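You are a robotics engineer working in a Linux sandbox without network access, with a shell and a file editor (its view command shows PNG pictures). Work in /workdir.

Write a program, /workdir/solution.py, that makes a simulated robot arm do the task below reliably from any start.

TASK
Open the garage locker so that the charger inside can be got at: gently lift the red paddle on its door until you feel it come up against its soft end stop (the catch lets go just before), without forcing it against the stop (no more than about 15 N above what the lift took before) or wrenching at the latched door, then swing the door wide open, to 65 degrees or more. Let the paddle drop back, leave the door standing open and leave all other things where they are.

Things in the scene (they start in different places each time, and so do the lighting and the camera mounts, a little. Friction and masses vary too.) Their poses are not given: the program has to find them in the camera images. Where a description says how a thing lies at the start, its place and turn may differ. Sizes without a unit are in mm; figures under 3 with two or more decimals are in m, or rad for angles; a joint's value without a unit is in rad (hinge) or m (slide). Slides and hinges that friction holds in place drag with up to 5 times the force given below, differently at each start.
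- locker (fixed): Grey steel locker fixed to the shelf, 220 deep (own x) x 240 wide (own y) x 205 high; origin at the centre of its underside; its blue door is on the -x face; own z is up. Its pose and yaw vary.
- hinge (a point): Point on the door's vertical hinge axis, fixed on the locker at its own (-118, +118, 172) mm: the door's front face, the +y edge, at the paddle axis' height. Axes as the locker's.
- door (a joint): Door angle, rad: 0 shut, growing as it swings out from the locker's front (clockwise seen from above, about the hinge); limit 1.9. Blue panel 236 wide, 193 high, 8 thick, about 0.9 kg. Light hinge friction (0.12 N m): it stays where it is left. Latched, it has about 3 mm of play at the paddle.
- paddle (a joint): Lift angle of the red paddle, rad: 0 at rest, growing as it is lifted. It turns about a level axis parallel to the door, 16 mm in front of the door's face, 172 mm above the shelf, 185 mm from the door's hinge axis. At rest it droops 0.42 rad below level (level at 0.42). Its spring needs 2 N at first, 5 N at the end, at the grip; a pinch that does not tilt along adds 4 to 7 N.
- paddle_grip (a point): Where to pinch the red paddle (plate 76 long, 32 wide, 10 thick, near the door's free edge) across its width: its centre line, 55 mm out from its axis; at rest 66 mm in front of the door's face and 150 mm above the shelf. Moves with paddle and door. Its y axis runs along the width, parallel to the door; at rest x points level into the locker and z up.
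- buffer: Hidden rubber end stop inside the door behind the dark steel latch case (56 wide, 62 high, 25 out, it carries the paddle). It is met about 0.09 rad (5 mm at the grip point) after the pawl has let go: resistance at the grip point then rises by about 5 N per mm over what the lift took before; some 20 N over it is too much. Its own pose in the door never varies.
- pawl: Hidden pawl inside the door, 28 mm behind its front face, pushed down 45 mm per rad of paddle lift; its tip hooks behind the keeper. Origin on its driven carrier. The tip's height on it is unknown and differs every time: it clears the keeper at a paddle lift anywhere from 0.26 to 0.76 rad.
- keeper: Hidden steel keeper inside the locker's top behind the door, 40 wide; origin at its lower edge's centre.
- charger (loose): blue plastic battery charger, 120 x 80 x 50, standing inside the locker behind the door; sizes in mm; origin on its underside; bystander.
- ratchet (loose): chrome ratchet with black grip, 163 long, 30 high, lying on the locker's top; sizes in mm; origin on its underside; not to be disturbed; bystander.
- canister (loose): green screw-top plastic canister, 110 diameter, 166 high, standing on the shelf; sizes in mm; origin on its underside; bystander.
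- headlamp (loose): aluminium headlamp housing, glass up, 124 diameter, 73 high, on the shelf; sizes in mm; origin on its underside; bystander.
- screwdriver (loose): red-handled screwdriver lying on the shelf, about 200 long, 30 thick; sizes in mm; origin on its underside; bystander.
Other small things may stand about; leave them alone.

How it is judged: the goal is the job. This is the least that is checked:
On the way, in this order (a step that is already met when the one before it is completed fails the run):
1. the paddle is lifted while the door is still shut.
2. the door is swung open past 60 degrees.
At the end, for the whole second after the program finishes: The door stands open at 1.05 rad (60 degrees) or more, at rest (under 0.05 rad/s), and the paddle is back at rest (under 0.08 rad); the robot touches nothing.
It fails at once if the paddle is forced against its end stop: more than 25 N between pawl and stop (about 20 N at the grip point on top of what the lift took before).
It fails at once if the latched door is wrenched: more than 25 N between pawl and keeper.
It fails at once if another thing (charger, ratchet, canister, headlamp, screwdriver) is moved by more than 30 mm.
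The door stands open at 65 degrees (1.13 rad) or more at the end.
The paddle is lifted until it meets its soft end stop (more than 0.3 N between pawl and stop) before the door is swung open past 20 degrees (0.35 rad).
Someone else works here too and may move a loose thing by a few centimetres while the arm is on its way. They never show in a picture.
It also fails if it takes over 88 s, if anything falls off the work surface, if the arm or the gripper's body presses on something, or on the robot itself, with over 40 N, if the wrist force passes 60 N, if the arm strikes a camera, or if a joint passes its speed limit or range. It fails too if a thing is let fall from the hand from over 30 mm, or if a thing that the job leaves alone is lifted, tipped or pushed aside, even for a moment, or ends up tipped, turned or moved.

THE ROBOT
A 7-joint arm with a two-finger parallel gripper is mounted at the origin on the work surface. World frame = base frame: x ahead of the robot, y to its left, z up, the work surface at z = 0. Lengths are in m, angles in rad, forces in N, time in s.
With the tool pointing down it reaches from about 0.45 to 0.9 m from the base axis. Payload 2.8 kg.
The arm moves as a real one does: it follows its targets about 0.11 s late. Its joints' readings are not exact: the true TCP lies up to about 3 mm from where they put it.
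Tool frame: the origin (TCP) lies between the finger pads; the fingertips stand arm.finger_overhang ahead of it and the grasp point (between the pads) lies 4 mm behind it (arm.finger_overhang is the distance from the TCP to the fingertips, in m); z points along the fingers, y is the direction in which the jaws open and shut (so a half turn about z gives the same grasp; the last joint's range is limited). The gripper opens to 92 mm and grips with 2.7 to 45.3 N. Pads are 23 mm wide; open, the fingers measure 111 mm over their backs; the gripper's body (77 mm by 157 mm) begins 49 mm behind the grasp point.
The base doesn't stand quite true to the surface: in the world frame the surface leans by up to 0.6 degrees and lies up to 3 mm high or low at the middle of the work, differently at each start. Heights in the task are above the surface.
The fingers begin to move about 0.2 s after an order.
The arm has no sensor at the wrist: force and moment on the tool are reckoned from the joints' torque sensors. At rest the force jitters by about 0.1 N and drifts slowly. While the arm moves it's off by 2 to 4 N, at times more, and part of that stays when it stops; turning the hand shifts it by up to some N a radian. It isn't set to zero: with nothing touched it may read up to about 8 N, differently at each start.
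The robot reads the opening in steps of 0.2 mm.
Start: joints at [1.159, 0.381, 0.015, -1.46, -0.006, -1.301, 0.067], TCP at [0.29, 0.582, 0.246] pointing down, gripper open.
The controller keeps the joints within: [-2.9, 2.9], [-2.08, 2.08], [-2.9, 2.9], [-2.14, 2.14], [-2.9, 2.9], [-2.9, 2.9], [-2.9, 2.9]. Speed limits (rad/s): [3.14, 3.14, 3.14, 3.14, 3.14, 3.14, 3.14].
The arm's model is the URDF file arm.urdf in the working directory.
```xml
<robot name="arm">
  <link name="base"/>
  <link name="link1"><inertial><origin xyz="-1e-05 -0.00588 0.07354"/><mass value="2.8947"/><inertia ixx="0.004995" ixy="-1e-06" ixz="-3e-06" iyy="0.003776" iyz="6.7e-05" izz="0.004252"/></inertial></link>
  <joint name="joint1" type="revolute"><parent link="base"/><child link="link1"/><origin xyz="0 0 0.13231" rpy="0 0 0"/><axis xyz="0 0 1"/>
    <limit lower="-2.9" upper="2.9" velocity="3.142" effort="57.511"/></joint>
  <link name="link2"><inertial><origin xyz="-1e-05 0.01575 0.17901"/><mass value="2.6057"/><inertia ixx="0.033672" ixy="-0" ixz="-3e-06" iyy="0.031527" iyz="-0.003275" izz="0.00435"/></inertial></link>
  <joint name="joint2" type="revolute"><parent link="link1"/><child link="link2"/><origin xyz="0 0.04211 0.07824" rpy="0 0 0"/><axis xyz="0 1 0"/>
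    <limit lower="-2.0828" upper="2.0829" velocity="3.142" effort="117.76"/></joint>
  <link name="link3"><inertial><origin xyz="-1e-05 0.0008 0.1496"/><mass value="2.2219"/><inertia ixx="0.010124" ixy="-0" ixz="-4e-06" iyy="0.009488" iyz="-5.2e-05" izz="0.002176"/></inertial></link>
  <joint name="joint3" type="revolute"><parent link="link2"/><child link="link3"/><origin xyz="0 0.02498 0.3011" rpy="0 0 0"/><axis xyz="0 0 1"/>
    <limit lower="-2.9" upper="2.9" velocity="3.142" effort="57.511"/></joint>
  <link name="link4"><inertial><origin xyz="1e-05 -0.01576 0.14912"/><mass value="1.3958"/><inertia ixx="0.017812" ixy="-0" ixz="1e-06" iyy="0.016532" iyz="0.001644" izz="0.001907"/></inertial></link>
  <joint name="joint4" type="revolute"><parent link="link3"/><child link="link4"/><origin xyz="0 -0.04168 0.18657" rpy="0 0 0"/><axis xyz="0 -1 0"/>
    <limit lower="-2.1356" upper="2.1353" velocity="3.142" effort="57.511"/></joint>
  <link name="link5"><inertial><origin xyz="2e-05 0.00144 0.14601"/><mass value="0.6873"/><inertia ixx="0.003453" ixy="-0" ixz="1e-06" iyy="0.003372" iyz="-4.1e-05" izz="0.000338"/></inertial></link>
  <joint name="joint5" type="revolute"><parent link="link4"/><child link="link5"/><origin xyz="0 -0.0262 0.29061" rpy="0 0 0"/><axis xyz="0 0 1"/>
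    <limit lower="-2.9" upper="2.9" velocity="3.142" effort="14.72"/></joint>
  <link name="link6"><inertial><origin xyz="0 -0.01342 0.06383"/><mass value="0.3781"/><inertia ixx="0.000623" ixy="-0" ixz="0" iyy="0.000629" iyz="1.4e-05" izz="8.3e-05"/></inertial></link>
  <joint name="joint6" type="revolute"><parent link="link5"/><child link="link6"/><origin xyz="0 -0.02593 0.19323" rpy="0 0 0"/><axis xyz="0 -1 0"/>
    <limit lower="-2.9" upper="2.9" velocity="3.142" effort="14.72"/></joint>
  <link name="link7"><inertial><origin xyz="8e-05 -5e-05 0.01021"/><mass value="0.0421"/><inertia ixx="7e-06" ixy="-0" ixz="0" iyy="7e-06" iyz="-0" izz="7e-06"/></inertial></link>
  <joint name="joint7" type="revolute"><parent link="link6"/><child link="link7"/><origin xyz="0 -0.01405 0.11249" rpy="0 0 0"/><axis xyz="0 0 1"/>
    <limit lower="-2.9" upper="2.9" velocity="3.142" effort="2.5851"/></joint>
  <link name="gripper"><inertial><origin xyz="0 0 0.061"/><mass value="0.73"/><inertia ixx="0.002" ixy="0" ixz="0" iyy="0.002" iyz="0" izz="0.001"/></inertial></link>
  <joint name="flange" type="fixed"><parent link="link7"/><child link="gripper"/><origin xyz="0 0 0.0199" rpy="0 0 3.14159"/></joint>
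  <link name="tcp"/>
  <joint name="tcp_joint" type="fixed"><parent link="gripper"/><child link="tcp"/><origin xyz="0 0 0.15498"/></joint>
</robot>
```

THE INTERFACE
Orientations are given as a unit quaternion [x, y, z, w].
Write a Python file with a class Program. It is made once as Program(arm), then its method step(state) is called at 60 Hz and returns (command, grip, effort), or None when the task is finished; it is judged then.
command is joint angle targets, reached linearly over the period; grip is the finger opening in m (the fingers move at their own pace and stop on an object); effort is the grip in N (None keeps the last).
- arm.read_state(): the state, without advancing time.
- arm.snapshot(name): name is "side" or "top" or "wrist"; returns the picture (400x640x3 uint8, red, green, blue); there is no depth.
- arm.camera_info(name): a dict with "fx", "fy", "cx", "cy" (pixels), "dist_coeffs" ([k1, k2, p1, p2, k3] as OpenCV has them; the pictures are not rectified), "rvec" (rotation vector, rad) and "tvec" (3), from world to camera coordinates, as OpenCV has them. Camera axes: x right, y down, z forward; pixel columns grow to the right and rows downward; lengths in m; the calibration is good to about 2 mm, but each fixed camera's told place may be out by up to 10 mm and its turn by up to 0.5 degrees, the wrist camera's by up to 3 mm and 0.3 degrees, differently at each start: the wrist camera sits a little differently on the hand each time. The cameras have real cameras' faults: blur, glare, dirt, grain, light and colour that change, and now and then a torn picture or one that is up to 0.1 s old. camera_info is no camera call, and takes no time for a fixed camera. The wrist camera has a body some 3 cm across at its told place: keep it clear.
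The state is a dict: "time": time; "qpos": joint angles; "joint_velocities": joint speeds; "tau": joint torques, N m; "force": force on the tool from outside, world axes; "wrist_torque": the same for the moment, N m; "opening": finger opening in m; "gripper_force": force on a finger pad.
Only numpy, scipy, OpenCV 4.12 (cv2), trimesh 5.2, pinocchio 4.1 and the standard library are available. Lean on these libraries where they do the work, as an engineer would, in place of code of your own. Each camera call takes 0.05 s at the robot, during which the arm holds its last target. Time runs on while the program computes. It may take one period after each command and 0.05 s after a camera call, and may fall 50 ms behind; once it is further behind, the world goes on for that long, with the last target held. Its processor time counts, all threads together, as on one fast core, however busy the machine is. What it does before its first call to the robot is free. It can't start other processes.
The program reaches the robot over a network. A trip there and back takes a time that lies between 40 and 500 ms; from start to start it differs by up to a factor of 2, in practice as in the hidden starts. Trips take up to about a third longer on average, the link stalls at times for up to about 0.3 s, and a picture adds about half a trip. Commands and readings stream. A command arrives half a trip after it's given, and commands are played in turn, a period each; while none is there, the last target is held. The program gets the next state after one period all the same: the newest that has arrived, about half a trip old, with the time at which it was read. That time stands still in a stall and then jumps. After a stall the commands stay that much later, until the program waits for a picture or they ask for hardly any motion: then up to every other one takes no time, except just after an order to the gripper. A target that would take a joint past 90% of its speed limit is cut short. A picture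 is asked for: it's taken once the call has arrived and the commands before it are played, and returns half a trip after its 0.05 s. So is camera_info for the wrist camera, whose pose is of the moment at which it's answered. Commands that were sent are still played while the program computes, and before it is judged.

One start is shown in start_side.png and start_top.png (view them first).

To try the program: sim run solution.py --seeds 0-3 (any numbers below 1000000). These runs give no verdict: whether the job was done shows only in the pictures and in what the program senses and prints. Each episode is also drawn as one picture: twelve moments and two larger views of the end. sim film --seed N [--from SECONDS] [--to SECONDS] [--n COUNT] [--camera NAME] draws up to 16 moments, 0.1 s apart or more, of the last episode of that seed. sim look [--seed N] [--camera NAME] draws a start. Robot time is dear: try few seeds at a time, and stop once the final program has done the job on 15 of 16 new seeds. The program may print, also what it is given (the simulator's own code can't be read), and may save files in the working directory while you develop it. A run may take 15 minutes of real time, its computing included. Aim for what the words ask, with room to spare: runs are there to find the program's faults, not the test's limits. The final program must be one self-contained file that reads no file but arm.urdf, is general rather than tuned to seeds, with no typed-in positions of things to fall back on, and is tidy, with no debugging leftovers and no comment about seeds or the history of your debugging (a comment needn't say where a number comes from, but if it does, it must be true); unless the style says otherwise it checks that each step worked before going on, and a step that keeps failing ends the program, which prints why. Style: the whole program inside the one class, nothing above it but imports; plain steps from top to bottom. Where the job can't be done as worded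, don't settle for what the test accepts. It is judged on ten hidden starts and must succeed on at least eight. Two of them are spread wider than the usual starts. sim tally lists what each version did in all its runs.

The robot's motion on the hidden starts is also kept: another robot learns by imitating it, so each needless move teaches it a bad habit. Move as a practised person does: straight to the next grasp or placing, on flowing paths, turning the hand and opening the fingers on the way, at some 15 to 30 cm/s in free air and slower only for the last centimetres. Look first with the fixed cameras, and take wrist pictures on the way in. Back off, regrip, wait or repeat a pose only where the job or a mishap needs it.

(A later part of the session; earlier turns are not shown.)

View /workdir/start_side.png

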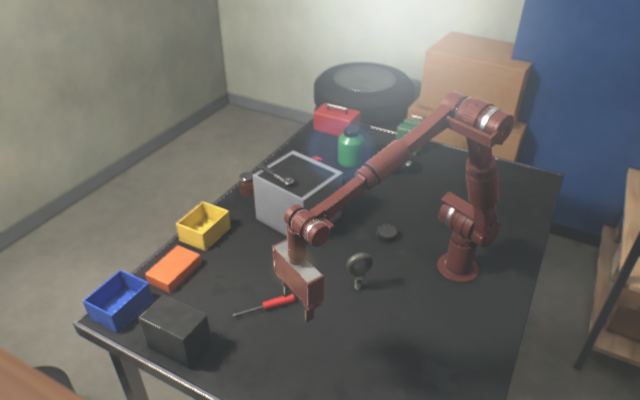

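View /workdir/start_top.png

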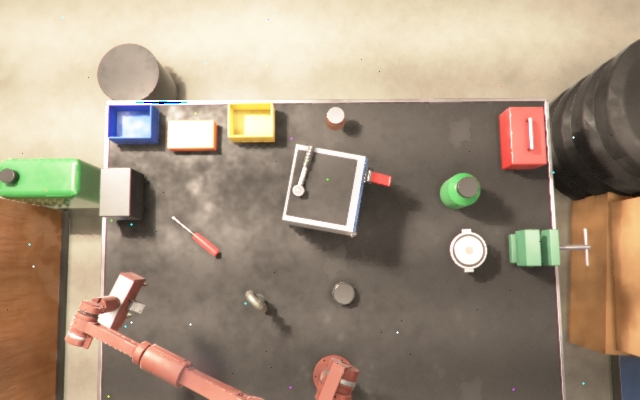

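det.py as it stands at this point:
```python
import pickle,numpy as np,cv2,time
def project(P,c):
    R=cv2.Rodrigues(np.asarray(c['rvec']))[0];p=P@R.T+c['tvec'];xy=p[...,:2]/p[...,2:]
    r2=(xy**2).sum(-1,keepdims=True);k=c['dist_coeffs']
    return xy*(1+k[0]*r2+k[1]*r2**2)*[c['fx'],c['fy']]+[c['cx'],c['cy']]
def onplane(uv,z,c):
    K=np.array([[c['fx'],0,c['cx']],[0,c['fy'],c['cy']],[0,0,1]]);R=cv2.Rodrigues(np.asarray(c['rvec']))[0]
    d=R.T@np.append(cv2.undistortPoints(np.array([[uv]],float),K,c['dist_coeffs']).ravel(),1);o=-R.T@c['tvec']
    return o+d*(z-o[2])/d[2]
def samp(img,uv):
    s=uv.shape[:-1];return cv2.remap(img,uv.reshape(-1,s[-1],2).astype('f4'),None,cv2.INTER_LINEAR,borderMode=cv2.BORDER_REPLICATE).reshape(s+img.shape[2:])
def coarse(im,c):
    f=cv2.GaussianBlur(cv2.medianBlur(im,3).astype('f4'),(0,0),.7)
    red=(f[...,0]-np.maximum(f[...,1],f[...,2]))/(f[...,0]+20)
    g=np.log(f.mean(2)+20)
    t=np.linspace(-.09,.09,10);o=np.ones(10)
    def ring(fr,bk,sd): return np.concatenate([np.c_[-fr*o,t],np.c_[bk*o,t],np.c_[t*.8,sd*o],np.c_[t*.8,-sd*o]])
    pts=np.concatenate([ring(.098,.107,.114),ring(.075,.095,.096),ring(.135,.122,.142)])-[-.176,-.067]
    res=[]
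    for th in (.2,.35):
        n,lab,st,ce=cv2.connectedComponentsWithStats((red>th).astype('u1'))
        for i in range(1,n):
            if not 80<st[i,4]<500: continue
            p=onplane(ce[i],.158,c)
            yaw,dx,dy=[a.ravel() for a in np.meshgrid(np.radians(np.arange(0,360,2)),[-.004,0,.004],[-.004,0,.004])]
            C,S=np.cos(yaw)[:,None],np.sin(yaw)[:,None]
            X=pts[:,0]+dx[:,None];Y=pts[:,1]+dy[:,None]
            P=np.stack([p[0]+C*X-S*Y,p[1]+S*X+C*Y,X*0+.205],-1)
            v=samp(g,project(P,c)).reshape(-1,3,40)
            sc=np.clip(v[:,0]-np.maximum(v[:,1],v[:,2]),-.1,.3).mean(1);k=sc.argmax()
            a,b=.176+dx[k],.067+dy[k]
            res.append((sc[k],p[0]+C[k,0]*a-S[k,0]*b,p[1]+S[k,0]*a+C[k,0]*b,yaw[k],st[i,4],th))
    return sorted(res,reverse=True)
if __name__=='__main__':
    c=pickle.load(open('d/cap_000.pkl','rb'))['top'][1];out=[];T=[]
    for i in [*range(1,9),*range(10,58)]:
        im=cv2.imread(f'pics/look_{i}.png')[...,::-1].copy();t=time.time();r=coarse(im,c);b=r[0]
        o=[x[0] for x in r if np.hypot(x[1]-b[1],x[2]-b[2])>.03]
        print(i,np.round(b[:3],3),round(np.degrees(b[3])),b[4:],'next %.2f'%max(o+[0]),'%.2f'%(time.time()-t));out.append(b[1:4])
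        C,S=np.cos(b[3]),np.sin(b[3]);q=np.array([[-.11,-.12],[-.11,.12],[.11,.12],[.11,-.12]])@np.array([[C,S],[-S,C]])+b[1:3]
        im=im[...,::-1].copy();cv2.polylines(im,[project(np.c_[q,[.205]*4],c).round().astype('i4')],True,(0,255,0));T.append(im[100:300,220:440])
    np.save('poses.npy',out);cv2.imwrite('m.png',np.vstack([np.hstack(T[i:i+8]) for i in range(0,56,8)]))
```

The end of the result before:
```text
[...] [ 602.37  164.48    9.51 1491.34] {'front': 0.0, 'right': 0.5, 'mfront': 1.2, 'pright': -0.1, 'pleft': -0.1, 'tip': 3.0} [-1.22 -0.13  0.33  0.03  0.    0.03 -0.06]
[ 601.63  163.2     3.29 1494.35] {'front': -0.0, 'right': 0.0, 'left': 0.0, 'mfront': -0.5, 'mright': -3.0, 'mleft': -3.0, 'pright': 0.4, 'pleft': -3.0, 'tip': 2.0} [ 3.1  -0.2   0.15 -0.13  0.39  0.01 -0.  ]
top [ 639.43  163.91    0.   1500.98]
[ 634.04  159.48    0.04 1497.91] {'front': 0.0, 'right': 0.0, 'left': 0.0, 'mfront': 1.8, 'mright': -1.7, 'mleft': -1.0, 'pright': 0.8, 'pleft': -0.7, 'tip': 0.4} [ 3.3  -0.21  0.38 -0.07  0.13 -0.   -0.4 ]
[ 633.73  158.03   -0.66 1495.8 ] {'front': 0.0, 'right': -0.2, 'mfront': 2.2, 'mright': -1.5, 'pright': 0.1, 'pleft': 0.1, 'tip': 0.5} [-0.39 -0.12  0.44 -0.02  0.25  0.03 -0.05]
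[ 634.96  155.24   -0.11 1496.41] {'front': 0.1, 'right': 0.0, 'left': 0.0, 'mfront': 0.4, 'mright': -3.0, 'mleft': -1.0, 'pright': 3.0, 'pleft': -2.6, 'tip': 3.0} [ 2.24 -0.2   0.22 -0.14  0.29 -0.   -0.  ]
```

```bash
cd /workdir; cat > solution.py <<'E'
import cv2
import numpy as np
import pinocchio as pin
from scipy.optimize import least_squares


class Program:
    """Finds the locker, lifts its paddle to the soft stop and swings the door open."""

    DT = 1 / 60

    # The locker in its own frame (m, rad).
    TOP = 0.205
    HINGE = np.array([-0.118, 0.118, 0.172])
    PADDLE_AXIS = np.array([-0.016, -0.185, 0.0])  # from the hinge, in the door's frame
    DROOP = 0.42
    MAT_FRONT, MAT_SIDE, MAT_TOP = -0.0885, 0.1055, 0.2065  # the dark mat on its top

    # The grasp: fingers square to the plate, one on either long edge.
    GRIP_RADIUS = 0.057
    GRIP_EFFORT = 20.0
    CLEAR_OPENING = 0.064
    ELBOW_LIMIT = 2.10

    def __init__(self, arm):
        self.arm = arm
        self.model = pin.buildModelFromUrdf("arm.urdf")
        self.data = self.model.createData()
        self.tcp = self.model.getFrameId("tcp")
        self.opening = self.CLEAR_OPENING
        self.effort = self.GRIP_EFFORT
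        self.shift = np.zeros(3)
        self.script = self.run()

    def step(self, state):
        self.state = state
        try:
            return next(self.script, None)
        except RuntimeError as failure:
            print("Giving up:", failure)
            return None

    def run(self):
        self.q = self.state["qpos"].copy()
        self.find_locker()
        yield from self.fly_to_locker()
        self.measure_locker()
        self.phase='down'
        yield from self.move(*self.grip_pose(0, 0), 0.25)
        yield from self.hold(.5)
        self.phase='zero'
        yield from self.hold(.2)
        self.zero=self.state['force'].copy()
        self.opening=0.02
        self.phase='close'
        yield from self.hold(1.5)
        self.phase='lift'
        th=0;H=[]
        while th<.95:
            th+=self.DT*(.12 if th<.25 else .05)
            p,R=self.grip_pose(0,th);self.th=th
            f=(self.state['force']-self.zero)@R[:,2];H.append((th,f))
            if th>.3:
                h=np.array(H);b=np.median(h[(h[:,0]>th-.16)&(h[:,0]<th-.08),1])
                if np.mean(h[-4:,1])-b>7: break
            yield self.command(p,R)
        print('stop',th)
        self.phase='held'
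        yield from self.hold(1)
        self.phase='swing'
        for u in np.linspace(0,1,240):
            self.ph=.8*u*u*(3-2*u);self.th=th-.03*min(1,u*8)
            yield self.command(*self.grip_pose(self.ph,self.th))
        self.phase='end'
        yield from self.hold(.7)
        self.opening=.06
        yield from self.hold(1.2)

    def find_locker(self):
        for _ in range(4):
            asked = self.arm.read_state()["time"]
            picture = self.arm.snapshot("top")
            self.trip = self.arm.read_state()["time"] - asked
            self.locker = self.search(picture, self.arm.camera_info("top"))
            if self.locker is not None:
                return
        raise RuntimeError("the top camera does not show the locker.")

    def fly_to_locker(self):
        position, rotation = self.grip_pose(0, 0)
        position = position + self.turn(2, self.locker[3]) @ [0.02, 0.03, 0.18]
        yield from self.move(position, rotation, 0.3, via=[0, 0, 0.11])
        yield from self.hold(0.2)

    def measure_locker(self):
        for _ in range(4):
            picture = self.arm.snapshot("wrist")
            camera = self.arm.camera_info("wrist")
            rough = self.search(picture, camera, near=self.locker)
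            fine = None if rough is None else self.fit_edges(picture, camera, rough)
            if fine is not None:
                self.locker = fine
                return
        raise RuntimeError("the wrist camera does not show the locker clearly.")

    # ------------------------------------------------------------------ motion

    @staticmethod
    def turn(axis, angle):
        return pin.exp3(np.eye(3)[axis] * angle)

    def grip_pose(self, door, lift, lean=0.0):
        """Tool pose on the paddle; lean tips the hand towards the door, about the pinch."""
        frame = self.turn(2, self.locker[3] - door)
        plate = frame @ self.turn(1, lift - self.DROOP)
        axis = self.on_locker(self.locker, self.HINGE) + frame @ self.PADDLE_AXIS
        rotation = plate @ self.turn(1, lean) @ np.diag([1.0, -1.0, -1.0])
        return axis - self.GRIP_RADIUS * plate[:, 0] + 0.003 * rotation[:, 2] + self.shift, rotation

    def tool_pose(self, q):
        pin.framesForwardKinematics(self.model, self.data, q)
        pose = self.data.oMf[self.tcp]
        return pose.translation.copy(), pose.rotation.copy()

    def solve(self, position, rotation, q, rounds):
        """Inverse kinematics from q with joint 3 held, which keeps the elbow up."""
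        q, free = q.copy(), [0, 1, 3, 4, 5, 6]
        for _ in range(rounds):
            here, facing = self.tool_pose(q)
            error = np.r_[position - here, pin.log3(rotation @ facing.T)]
            jacobian = pin.computeFrameJacobian(self.model, self.data, q, self.tcp, pin.LOCAL_WORLD_ALIGNED)[:, free]
            change = np.linalg.solve(jacobian.T @ jacobian + 1e-6 * np.eye(6), jacobian.T @ error)
            q[free] += change / max(1.0, np.abs(change).max() / 0.3)
        return q

    def command(self, position, rotation):
        self.q = self.solve(position, rotation, self.q, 2)
        return self.q, self.opening, self.effort

    def hold(self, seconds):
        for _ in range(round(seconds / self.DT)):
            yield self.q, self.opening, self.effort

    def progress(self, length, speed, speed_up=0.4, slow_down=0.6):
        """Shares of a path, one per period, at a speed that rises and falls smoothly."""
        total = max(length / speed + (speed_up + slow_down) / 2, speed_up + slow_down)
        t = np.arange(self.DT, total, self.DT)
        pace = np.sin(np.pi / 2 * np.minimum(1, np.minimum(t / speed_up, (total - t) / slow_down))) ** 2
        return np.cumsum(pace) / pace.sum()

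    def move(self, position, rotation, speed, via=(0, 0, 0)):
        """Moves along a curve that bows towards the point via, given from the chord's middle."""
        start, facing = self.tool_pose(self.q)
        twist = pin.log3(rotation @ facing.T)
        for u in self.progress(np.linalg.norm(position - start), speed):
            point = start + u * (position - start) + 2 * u * (1 - u) * np.asarray(via)
            yield self.command(point, pin.exp3(u * twist) @ facing)

    # ------------------------------------------------------------------ vision

    def on_locker(self, locker, points):
        return points @ self.turn(2, locker[3]).T + locker[:3]

    def on_paddle(self, along, across):
        """A point of the resting paddle's upper face, in the locker's frame."""
        return self.HINGE + self.PADDLE_AXIS + self.turn(1, -self.DROOP) @ [-along, across, 0.005]

    @staticmethod
    def project(points, camera):
        seen = points @ pin.exp3(np.asarray(camera["rvec"])).T + camera["tvec"]
        flat = seen[..., :2] / seen[..., 2:]
        r2 = np.minimum((flat ** 2).sum(-1, keepdims=True), 0.8)
        k1, k2 = camera["dist_coeffs"][:2]
        return flat * (1 + k1 * r2 + k2 * r2 ** 2) * [camera["fx"], camera["fy"]] + [camera["cx"], camera["cy"]]

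    @staticmethod
    def back_project(pixel, height, camera):
        """The point at that height which the pixel shows, and the size of a pixel there."""
        matrix = np.array([[camera["fx"], 0, camera["cx"]], [0, camera["fy"], camera["cy"]], [0, 0, 1]])
        flat = cv2.undistortPoints(np.array([[pixel]], float), matrix, np.asarray(camera["dist_coeffs"]))
        to_world = pin.exp3(np.asarray(camera["rvec"])).T
        origin, ray = -to_world @ camera["tvec"], to_world @ np.append(flat, 1)
        depth = (height - origin[2]) / ray[2]
        return origin + depth * ray, depth / camera["fx"]

    @staticmethod
    def sample(image, pixels):
        return cv2.remap(image, pixels.astype(np.float32), None, cv2.INTER_LINEAR, borderMode=cv2.BORDER_REPLICATE)

    @staticmethod
    def in_view(pixels):
        return ((pixels > 6) & (pixels < [634, 394])).all(-1)

    @staticmethod
    def channels(picture):
        """Brightness and redness."""
        smooth = cv2.GaussianBlur(cv2.medianBlur(picture, 3).astype(np.float32), (0, 0), 0.8)
        return smooth.mean(2), smooth[..., 0] - smooth[..., 1]

    def search(self, picture, camera, near=None):
        """Rough locker pose (x, y, z, yaw): a paddle-sized red patch beside a bright rim, or None."""
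        grey, red = self.channels(picture)
        grey = np.log(grey + 20)
        centre = self.on_paddle(0.042, 0)
        along, one = np.linspace(-1, 1, 10), np.ones(10)
        rings = np.concatenate([  # on the rim, inside it and outside it
            np.r_[np.c_[-front * one, 0.09 * along], np.c_[back * one, 0.09 * along],
                  np.c_[0.075 * along, side * one], np.c_[0.075 * along, -side * one]]
            for front, back, side in ((0.099, 0.107, 0.113), (0.075, 0.095, 0.096), (0.135, 0.122, 0.142))])
        yaws = np.arange(0, 2 * np.pi, 0.035) if near is None else near[3] + np.arange(-0.12, 0.12, 0.01)
        yaw, dx, dy = (a.reshape(-1, 1) for a in np.meshgrid(yaws, [-0.004, 0, 0.004], [-0.004, 0, 0.004]))
        spin = np.exp(1j * yaw)
        origins = spin * (dx - centre[0] + 1j * (dy - centre[1]))
        probes = origins + spin * (rings[:, 0] + 1j * rings[:, 1])
        best, best_score, tried = None, 0.07, []
        for level in (60, 40, 25, 14):
            _, _, stats, centroids = cv2.connectedComponentsWithStats((red > level).astype(np.uint8))
            for area, pixel in zip(stats[1:, 4], centroids[1:]):
                if area < 60:
                    continue
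                spot, size = self.back_project(pixel, centre[2], camera)
                if not 0.001 < area * size ** 2 < 0.005 or any(np.linalg.norm(spot - t) < 0.002 for t in tried):
                    continue
                if near is not None and np.linalg.norm(spot - self.on_locker(near, centre)) > 0.05:
                    continue
                tried.append(spot)
                points = np.stack([spot[0] + probes.real, spot[1] + probes.imag, np.full(probes.shape, self.TOP)], -1)
                pixels = self.project(points, camera)
                rim, inner, outer = np.split(self.sample(grey, pixels), 3, axis=1)
                seen = self.in_view(pixels[:, :40])
                scores = (np.clip(rim - np.maximum(inner, outer), -0.1, 0.2) * seen).sum(1) / np.maximum(seen.sum(1), 15)
                k = scores.argmax()
                if scores[k] > best_score:
                    best_score = scores[k]
                    best = np.array([spot[0] + origins[k, 0].real, spot[1] + origins[k, 0].imag, 0, yaw[k, 0]])
        self.score=best_score
        return best

    def fit_edges(self, picture, camera, locker):
        """Locker pose from the edges of its rim and paddle, or None if they do not agree."""
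        images = self.channels(picture)
        top, mat, front, side = self.TOP, self.MAT_TOP, self.MAT_FRONT, self.MAT_SIDE
        edges = [  # from, to, channel; seen from above, the channel is higher on the left
            ([-0.11, 0.11, top], [-0.11, -0.11, top], 0),
            ([-0.1, -0.12, top], [0.0, -0.12, top], 0),
            ([0.0, 0.12, top], [-0.1, 0.12, top], 0),
            ([front, -0.095, mat], [front, 0.095, mat], 0),
            ([0.0, -side, mat], [-0.08, -side, mat], 0),
            ([-0.08, side, mat], [0.0, side, mat], 0),
            (self.on_paddle(0.068, -0.016), self.on_paddle(0.02, -0.016), 1),
            (self.on_paddle(0.02, 0.016), self.on_paddle(0.068, 0.016), 1)]
        count = 16
        points = np.concatenate([np.linspace(a, b, count) for a, b, _ in edges])
        lefts = np.repeat([np.cross([0, 0, 1], np.subtract(b, a)) for a, b, _ in edges], count, 0)
        lefts /= np.linalg.norm(lefts, axis=1, keepdims=True)
        is_rim = np.repeat([channel == 0 for _, _, channel in edges], count)
        fit = np.r_[locker, 0.0]  # the last is how far bright light bleeds over an edge, in pixels
        for reach in (16, 7, 4):
            pixels = self.project(self.on_locker(fit, points), camera)
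            normals = self.project(self.on_locker(fit, points + 0.001 * lefts), camera) - pixels
            normals /= np.linalg.norm(normals, axis=1, keepdims=True)
            offsets = np.arange(-reach, reach + 0.1, 0.25)
            lines = pixels[:, None] + offsets[:, None] * normals[:, None]
            profiles = np.where(is_rim[:, None], self.sample(images[0], lines), self.sample(images[1], lines))
            slopes = cv2.GaussianBlur(np.gradient(profiles, axis=1), (17, 1), 3)
            found = pixels + offsets[slopes.argmax(1), None] * normals
            seen = self.in_view(pixels)

            def misses(x):
                gaps = ((self.project(self.on_locker(x, points), camera) - found) * normals).sum(1)
                return np.r_[(gaps - x[4] * is_rim) * seen, x[2] / 0.003, x[4]]

            fit = least_squares(misses, fit, loss="cauchy", f_scale=1.0, x_scale=[1e-3, 1e-3, 1e-3, 1e-2, 1], max_nfev=12).x
        agree = ((np.abs(misses(fit)[:-2]) < 2) & seen).reshape(-1, count).mean(1)
        self.dbg=(fit,agree,np.median(misses(fit)[:-2].reshape(-1,count),1))
        if agree.mean() < 0.65 or max(agree[0], agree[3]) < 0.7 or abs(fit[2]) > 0.012:
            return None
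        return fit[:4]
E
cat > tv.py <<'E'
import pickle,glob,numpy as np,cv2,time
from solution import Program
np.set_printoptions(precision=2,suppress=True,linewidth=170)
P=Program(None)
c=pickle.load(open('d/cap_000.pkl','rb'))['top'][1];old=np.load('poses.npy');S=[]
for j,i in enumerate([*range(1,9),*range(10,58)]):
    im=cv2.imread(f'pics/look_{i}.png')[...,::-1].copy();t=time.time();L=P.search(im,c);S.append(P.score)
    if L is None or np.abs(L[[0,1,3]]-old[j]).max()>.04: print(i,L,old[j],P.score)
print(np.sort(S)[:6],time.time()-t)
for fn in sorted(glob.glob('d/w_*')):
    o=pickle.load(open(fn,'rb'));L=P.search(*o['top'])
    t=time.time();r=P.search(*o['w'][0][:2],near=L);f=P.fit_edges(*o['w'][0][:2],r);print(r*1000,P.score,f*1000,P.dbg[0][4],*P.dbg[1:],time.time()-t)
E
OMP_NUM_THREADS=1 python3 tv.py
cat > wrap.txt <<'E'

import pickle as _pk
_P=Program
class _Arm:
    def __init__(s,a): s.a=a;s.pics=[]
    def __getattr__(s,n): return getattr(s.a,n)
    def snapshot(s,n):
        p=s.a.snapshot(n);s.pics.append([n,p,None]);return p
    def camera_info(s,n):
        c=s.a.camera_info(n)
        if s.pics: s.pics[-1][2]=c
        return c
class Program(_P):
    def __init__(s,arm):
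        _P.__init__(s,_Arm(arm));s.log=[];s.phase='fly';s.th=0;s.ph=0
    def step(s,st):
        r=_P.step(s,st)
        s.log.append(dict(st,q=s.q.copy(),phase=s.phase,th=s.th,ph=s.ph,shift=s.shift.copy()))
        if r is None:
            n='d/log_%06d.pkl'%(s.locker[0]*1e6);print(n,np.round(s.locker,4),'trip',round(s.trip,3))
            _pk.dump(dict(log=s.log,L=s.locker,pics=s.arm.pics),open(n,'wb'))
        return r
E
python3 -c "import matplotlib; print(matplotlib.__version__)"
```

```text
26 [0.6  0.2  0.   1.65] [0.24 0.59 4.26] 0.12683074474334716
57 [0.45 0.22 0.   2.21] [0.45 0.22 2.16] 0.1971893548965454
[0.13 0.18 0.19 0.19 0.19 0.19] 0.14611506462097168
[ 555.08   85.3     0.   1795.  ] 0.20000000433488327 [ 551.48   85.26   -0.21 1815.24] 0.7431465724487922 [1. 1. 1. 1. 1. 1. 1. 1.] [-0.01  0.14  0.1  -0.24 -0.13  0.29  0.    0.5 ] 0.044809579849243164
[ 599.99   85.6     0.   1360.  ] 0.200000010038677 [ 598.63   89.01   -0.86 1348.44] 1.1477670954091963 [1.   0.81 0.88 1.   0.81 0.81 1.   1.  ] [-0.09  0.59 -0.37 -0.32  0.37 -0.17  0.26  0.5 ] 0.0317692756652832
[ 607.09  175.65    0.   1475.  ] 0.15824471579657662 [ 603.18  168.57    3.67 1491.77] 2.2719034110330685 [1.   0.88 0.94 1.   0.88 0.94 1.   0.  ] [ 0.2  -0.01 -0.04  0.5  -0.03 -0.    0.53  2.72] 0.034656524658203125
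[ 633.02  163.87    0.   1525.  ] 0.19535805049695468 [ 633.76  159.99   -1.27 1496.77] 0.8941011291030372 [1.   0.94 0.94 1.   0.94 0.94 1.   1.  ] [-0.13  0.6  -0.14 -0.15  0.36 -0.15 -0.    0.25] 0.02942681312561035
Traceback (most recent call last):
  File "<string>", line 1, in <module>
    import matplotlib; print(matplotlib.__version__)
    ^^^^^^^^^^^^^^^^^
ModuleNotFoundError: No module named 'matplotlib'
```

```bash
cd /workdir; cat > pl.py <<'E'
import pickle,sys,glob,os,numpy as np,cv2
from solution import Program
P=Program(None)
def panel(t,Y,title,W=900,H=250,marks=()):
    im=np.full((H,W,3),255,'u1');lo,hi=Y.min(),Y.max()+1e-6;X=lambda t_:((t_-t[0])/(t[-1]-t[0])*(W-50)+45).astype(int);V=lambda y:(H-8-(y-lo)/(hi-lo)*(H-25)).astype(int)
    s=10**np.floor(np.log10((hi-lo)/2));s*=1 if (hi-lo)/s<8 else 2
    for y in np.arange(np.ceil(lo/s),hi/s)*s: cv2.line(im,(45,int(V(y))),(W,int(V(y))),(220,)*3);cv2.putText(im,'%g'%round(y,4),(0,int(V(y))+4),0,.4,0)
    for x in np.arange(np.ceil(t[0]),t[-1],2): cv2.putText(im,'%d'%x,(int(X(x)),H-1),0,.35,0)
    for x,n in marks: cv2.line(im,(int(X(x)),0),(int(X(x)),H),(160,)*3);cv2.putText(im,n,(int(X(x)),28),0,.35,0)
    for k in range(Y.shape[1]): cv2.polylines(im,[np.c_[X(t),V(Y[:,k])].astype('i4')],False,[(0,0,220),(0,160,0),(220,0,0),(0,0,0)][k])
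    cv2.putText(im,title,(50,12),0,.45,0);return im
cols=[]
for fn in sorted(glob.glob('d/log_*'),key=os.path.getmtime)[-int(sys.argv[1]):]:
    o=pickle.load(open(fn,'rb'));lg=o['log'];P.locker=o['L'];i0=[i for i,l in enumerate(lg) if l['phase']!='fly'][0];lg=lg[i0:]
    t=np.array([l['time'] for l in lg]);T=[P.tool_pose(l['qpos']) for l in lg];C=[P.tool_pose(l['q']) for l in lg]
    mk=[(t[i],lg[i]['phase']) for i in range(1,len(lg)) if lg[i]['phase']!=lg[i-1]['phase']]
    z=[l for l in lg if l['opening']>.055 and l['time']<lg[0]['time']+4][-1]
    F=np.array([R.T@(l['force']-z['force']) for l,(p,R) in zip(lg,T)]);M=np.array([R.T@(l['wrist_torque']-z['wrist_torque']) for l,(p,R) in zip(lg,T)])
    E=np.clip(np.array([R.T@(p-c[0]) for (p,R),c in zip(T,C)])*1000,-6,6)
    G=np.array([[l['opening']*1000,l['gripper_force']] for l in lg]);S=np.array([R.T@l['shift'] for l,(p,R) in zip(lg,T)])*1000
    w=1800//int(sys.argv[1])
    cols.append(np.vstack([panel(t,F,fn+' F tool',w,350,marks=mk),panel(t,M,'M',w,marks=mk),panel(t,E,'err mm',w,marks=mk),panel(t,G,'open, grip',w,150,marks=mk),panel(t,S,'shift',w,150)]))
cv2.imwrite('m.png',np.hstack(cols))
E
cat solution.py wrap.txt > dev.py; sim run dev.py --seeds 0-1; python3 pl.py 2
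```

View /workdir/m.png

```text
seed 0: ran (30.32 s, 0.26 s of it while the program computed)
  peaks (forces smoothed over 0.04 s; joint_speed as a share of its limit): {'wrist_N': 19.56, 'joint_speed': 0.28}
  printed:
    stop 0.892500000000015
    d/log_603978.pkl [0.604  0.1645 0.0029 1.4853] trip 0.158
seed 1: ran (25.71 s, 0.16 s of it while the program computed)
  peaks (forces smoothed over 0.04 s; joint_speed as a share of its limit): {'wrist_N': 17.42, 'joint_speed': 0.32}
  printed:
    stop 0.6533333333333428
    d/log_551547.pkl [ 5.5150e-01  8.4600e-02 -3.0000e-04  1.8139e+00] trip 0.183
seed 0 drawn, picture: /workdir/pics/film_8_0.png
seed 1 drawn, picture: /workdir/pics/film_8_1.png
2 run
```

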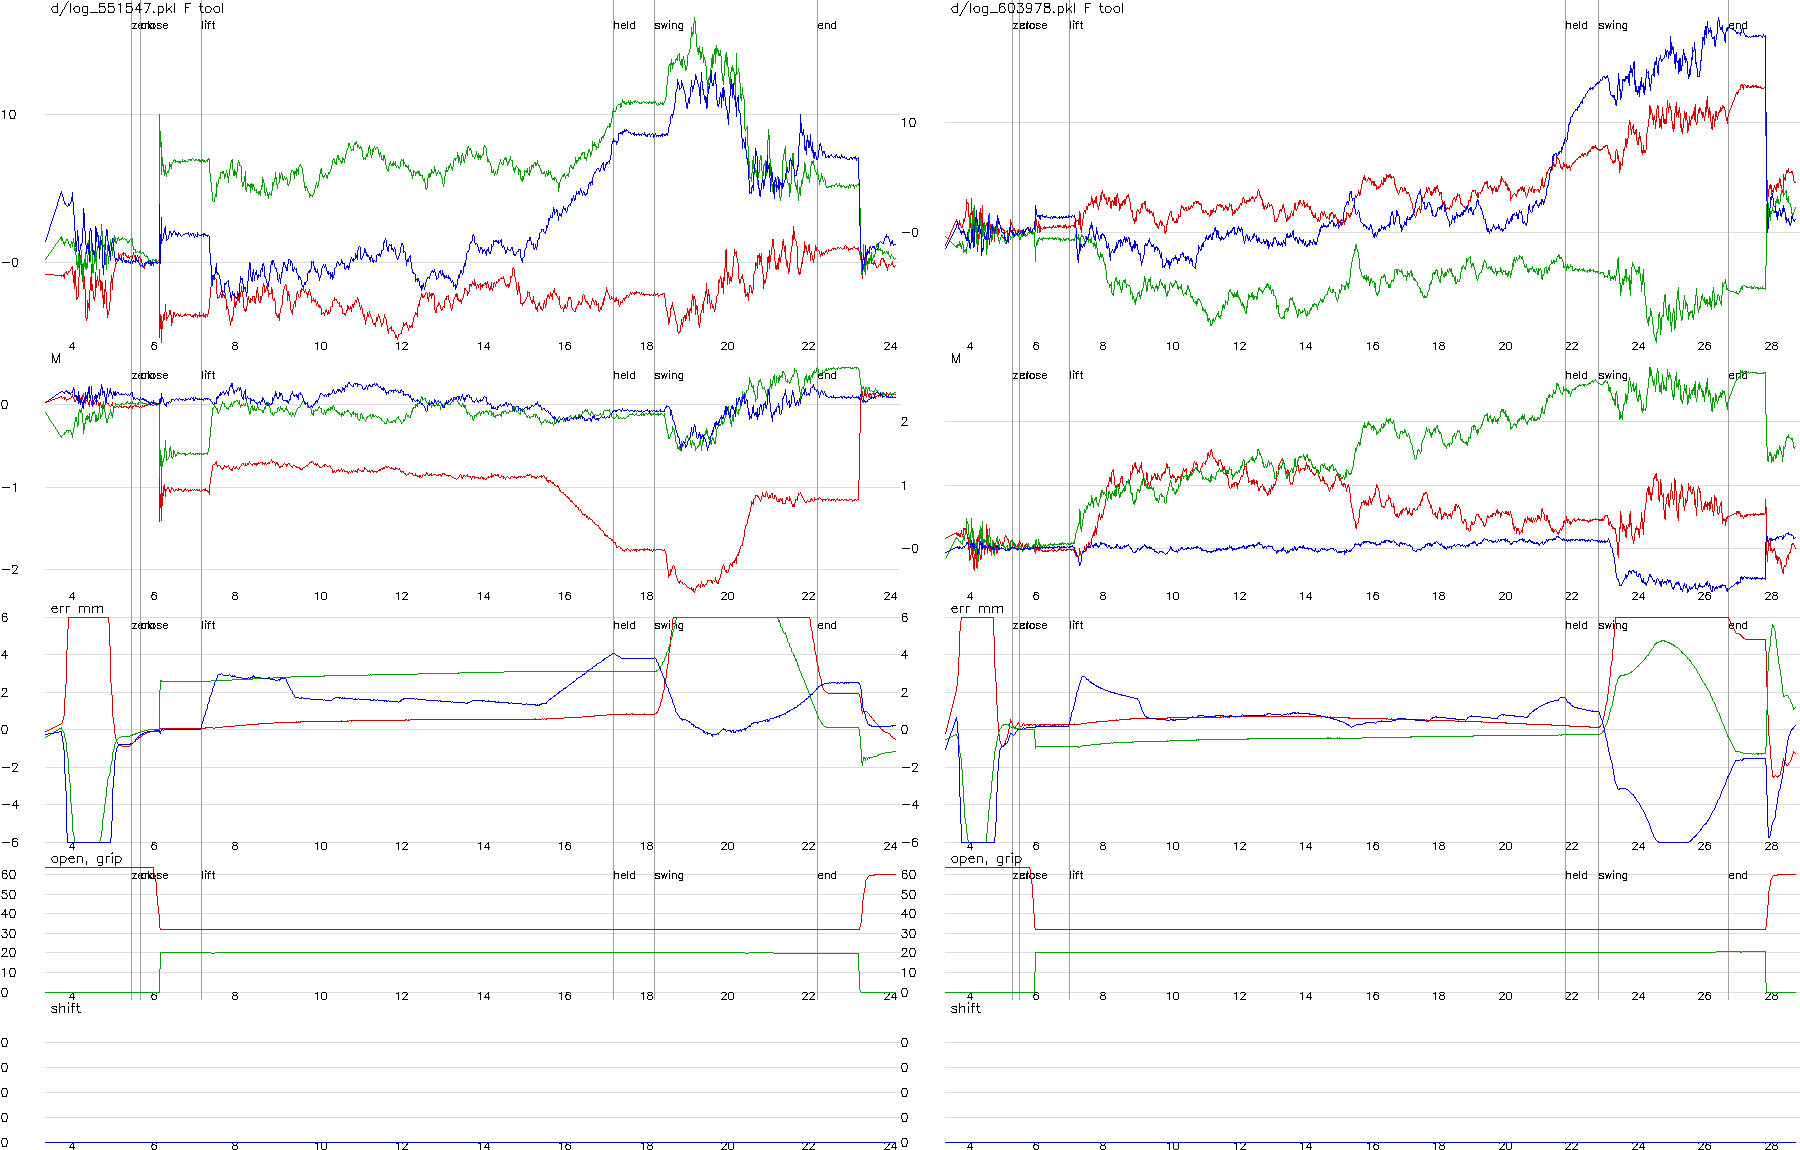

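View /workdir/pics/film_8_0.png

```bash
cd /workdir; cat > pj.py <<'E'
exec(open('pl.py').read().split('cols=[]')[0])
import pinocchio as pin
cols=[]
for fn in sorted(glob.glob('d/log_*'),key=os.path.getmtime)[-2:]:
    o=pickle.load(open(fn,'rb'));lg=[l for l in o['log'] if l['phase']!='fly'][90:]
    t=np.array([l['time'] for l in lg]);mk=[(t[i],lg[i]['phase']) for i in range(1,len(lg)) if lg[i]['phase']!=lg[i-1]['phase']]
    Q=np.array([l['qpos'] for l in lg]);C=np.array([l['q'] for l in lg]);TA=np.array([l['tau']-pin.computeGeneralizedGravity(P.model,P.data,l['qpos']) for l in lg]);TA-=TA[30]
    tt=np.arange(len(C))
    lag=min(np.arange(5,25,.5),key=lambda k:np.abs(np.interp(tt-k,tt,C[:,6])-Q[:,6]).mean());print(lag)
    C=np.array([np.interp(tt-lag,tt,c) for c in C.T]).T
    cols.append(np.vstack([panel(t,np.c_[(C-Q)[:,j]*1000,TA[:,j]*[1,1,1,1,4,4,4][j]],'j%d err mrad(red), tau'%(j+1),900,200,mk) for j in range(7)]))
cv2.imwrite('m.png',np.hstack(cols))
E
python3 pj.py
```

View /workdir/m.png

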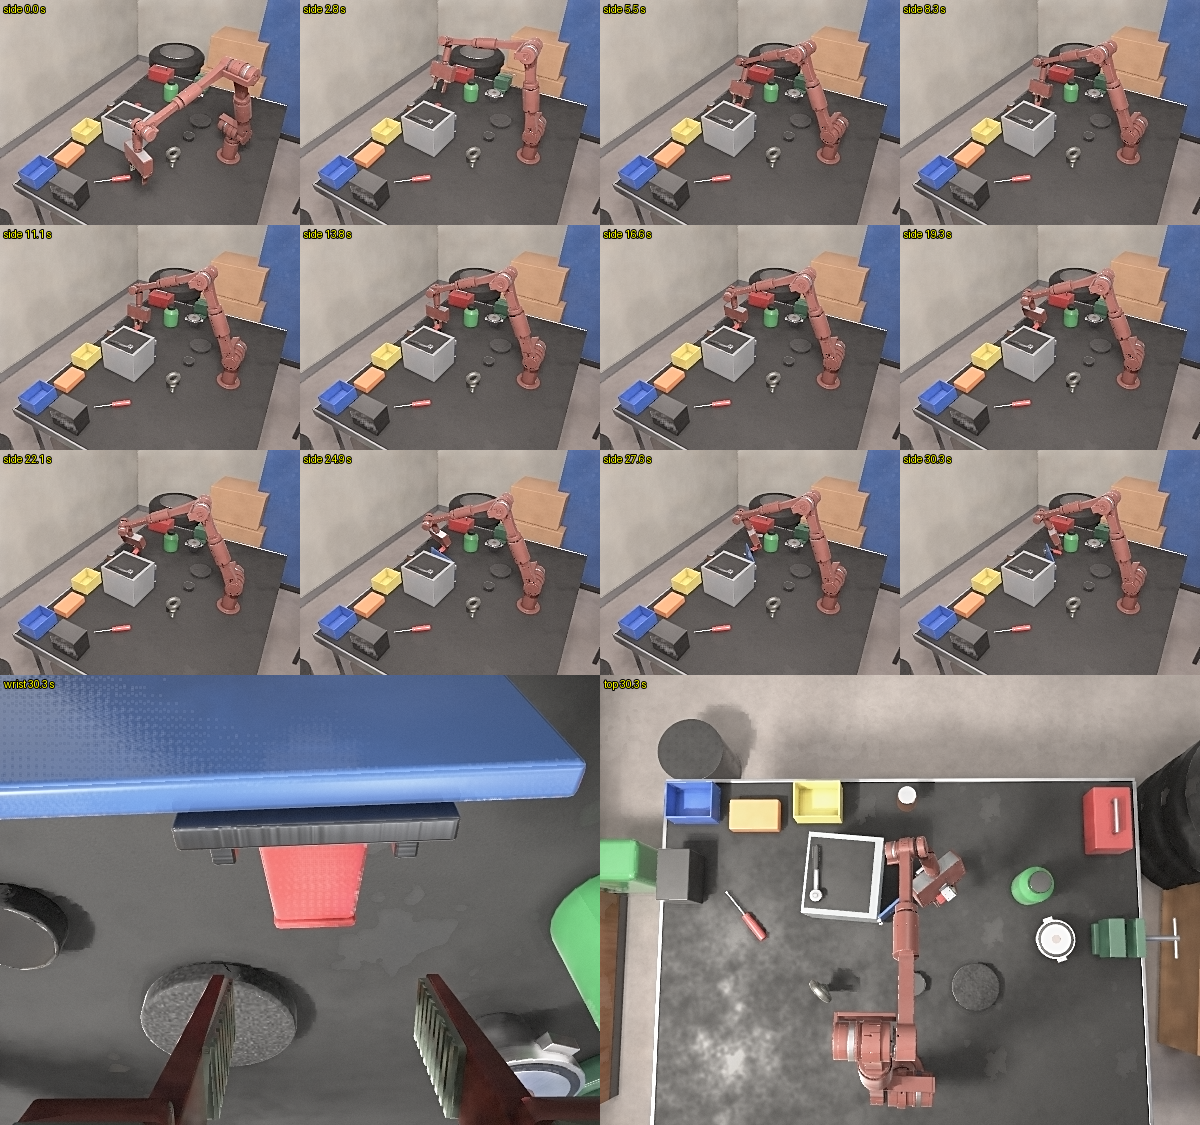

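```text
15.5
14.0
```

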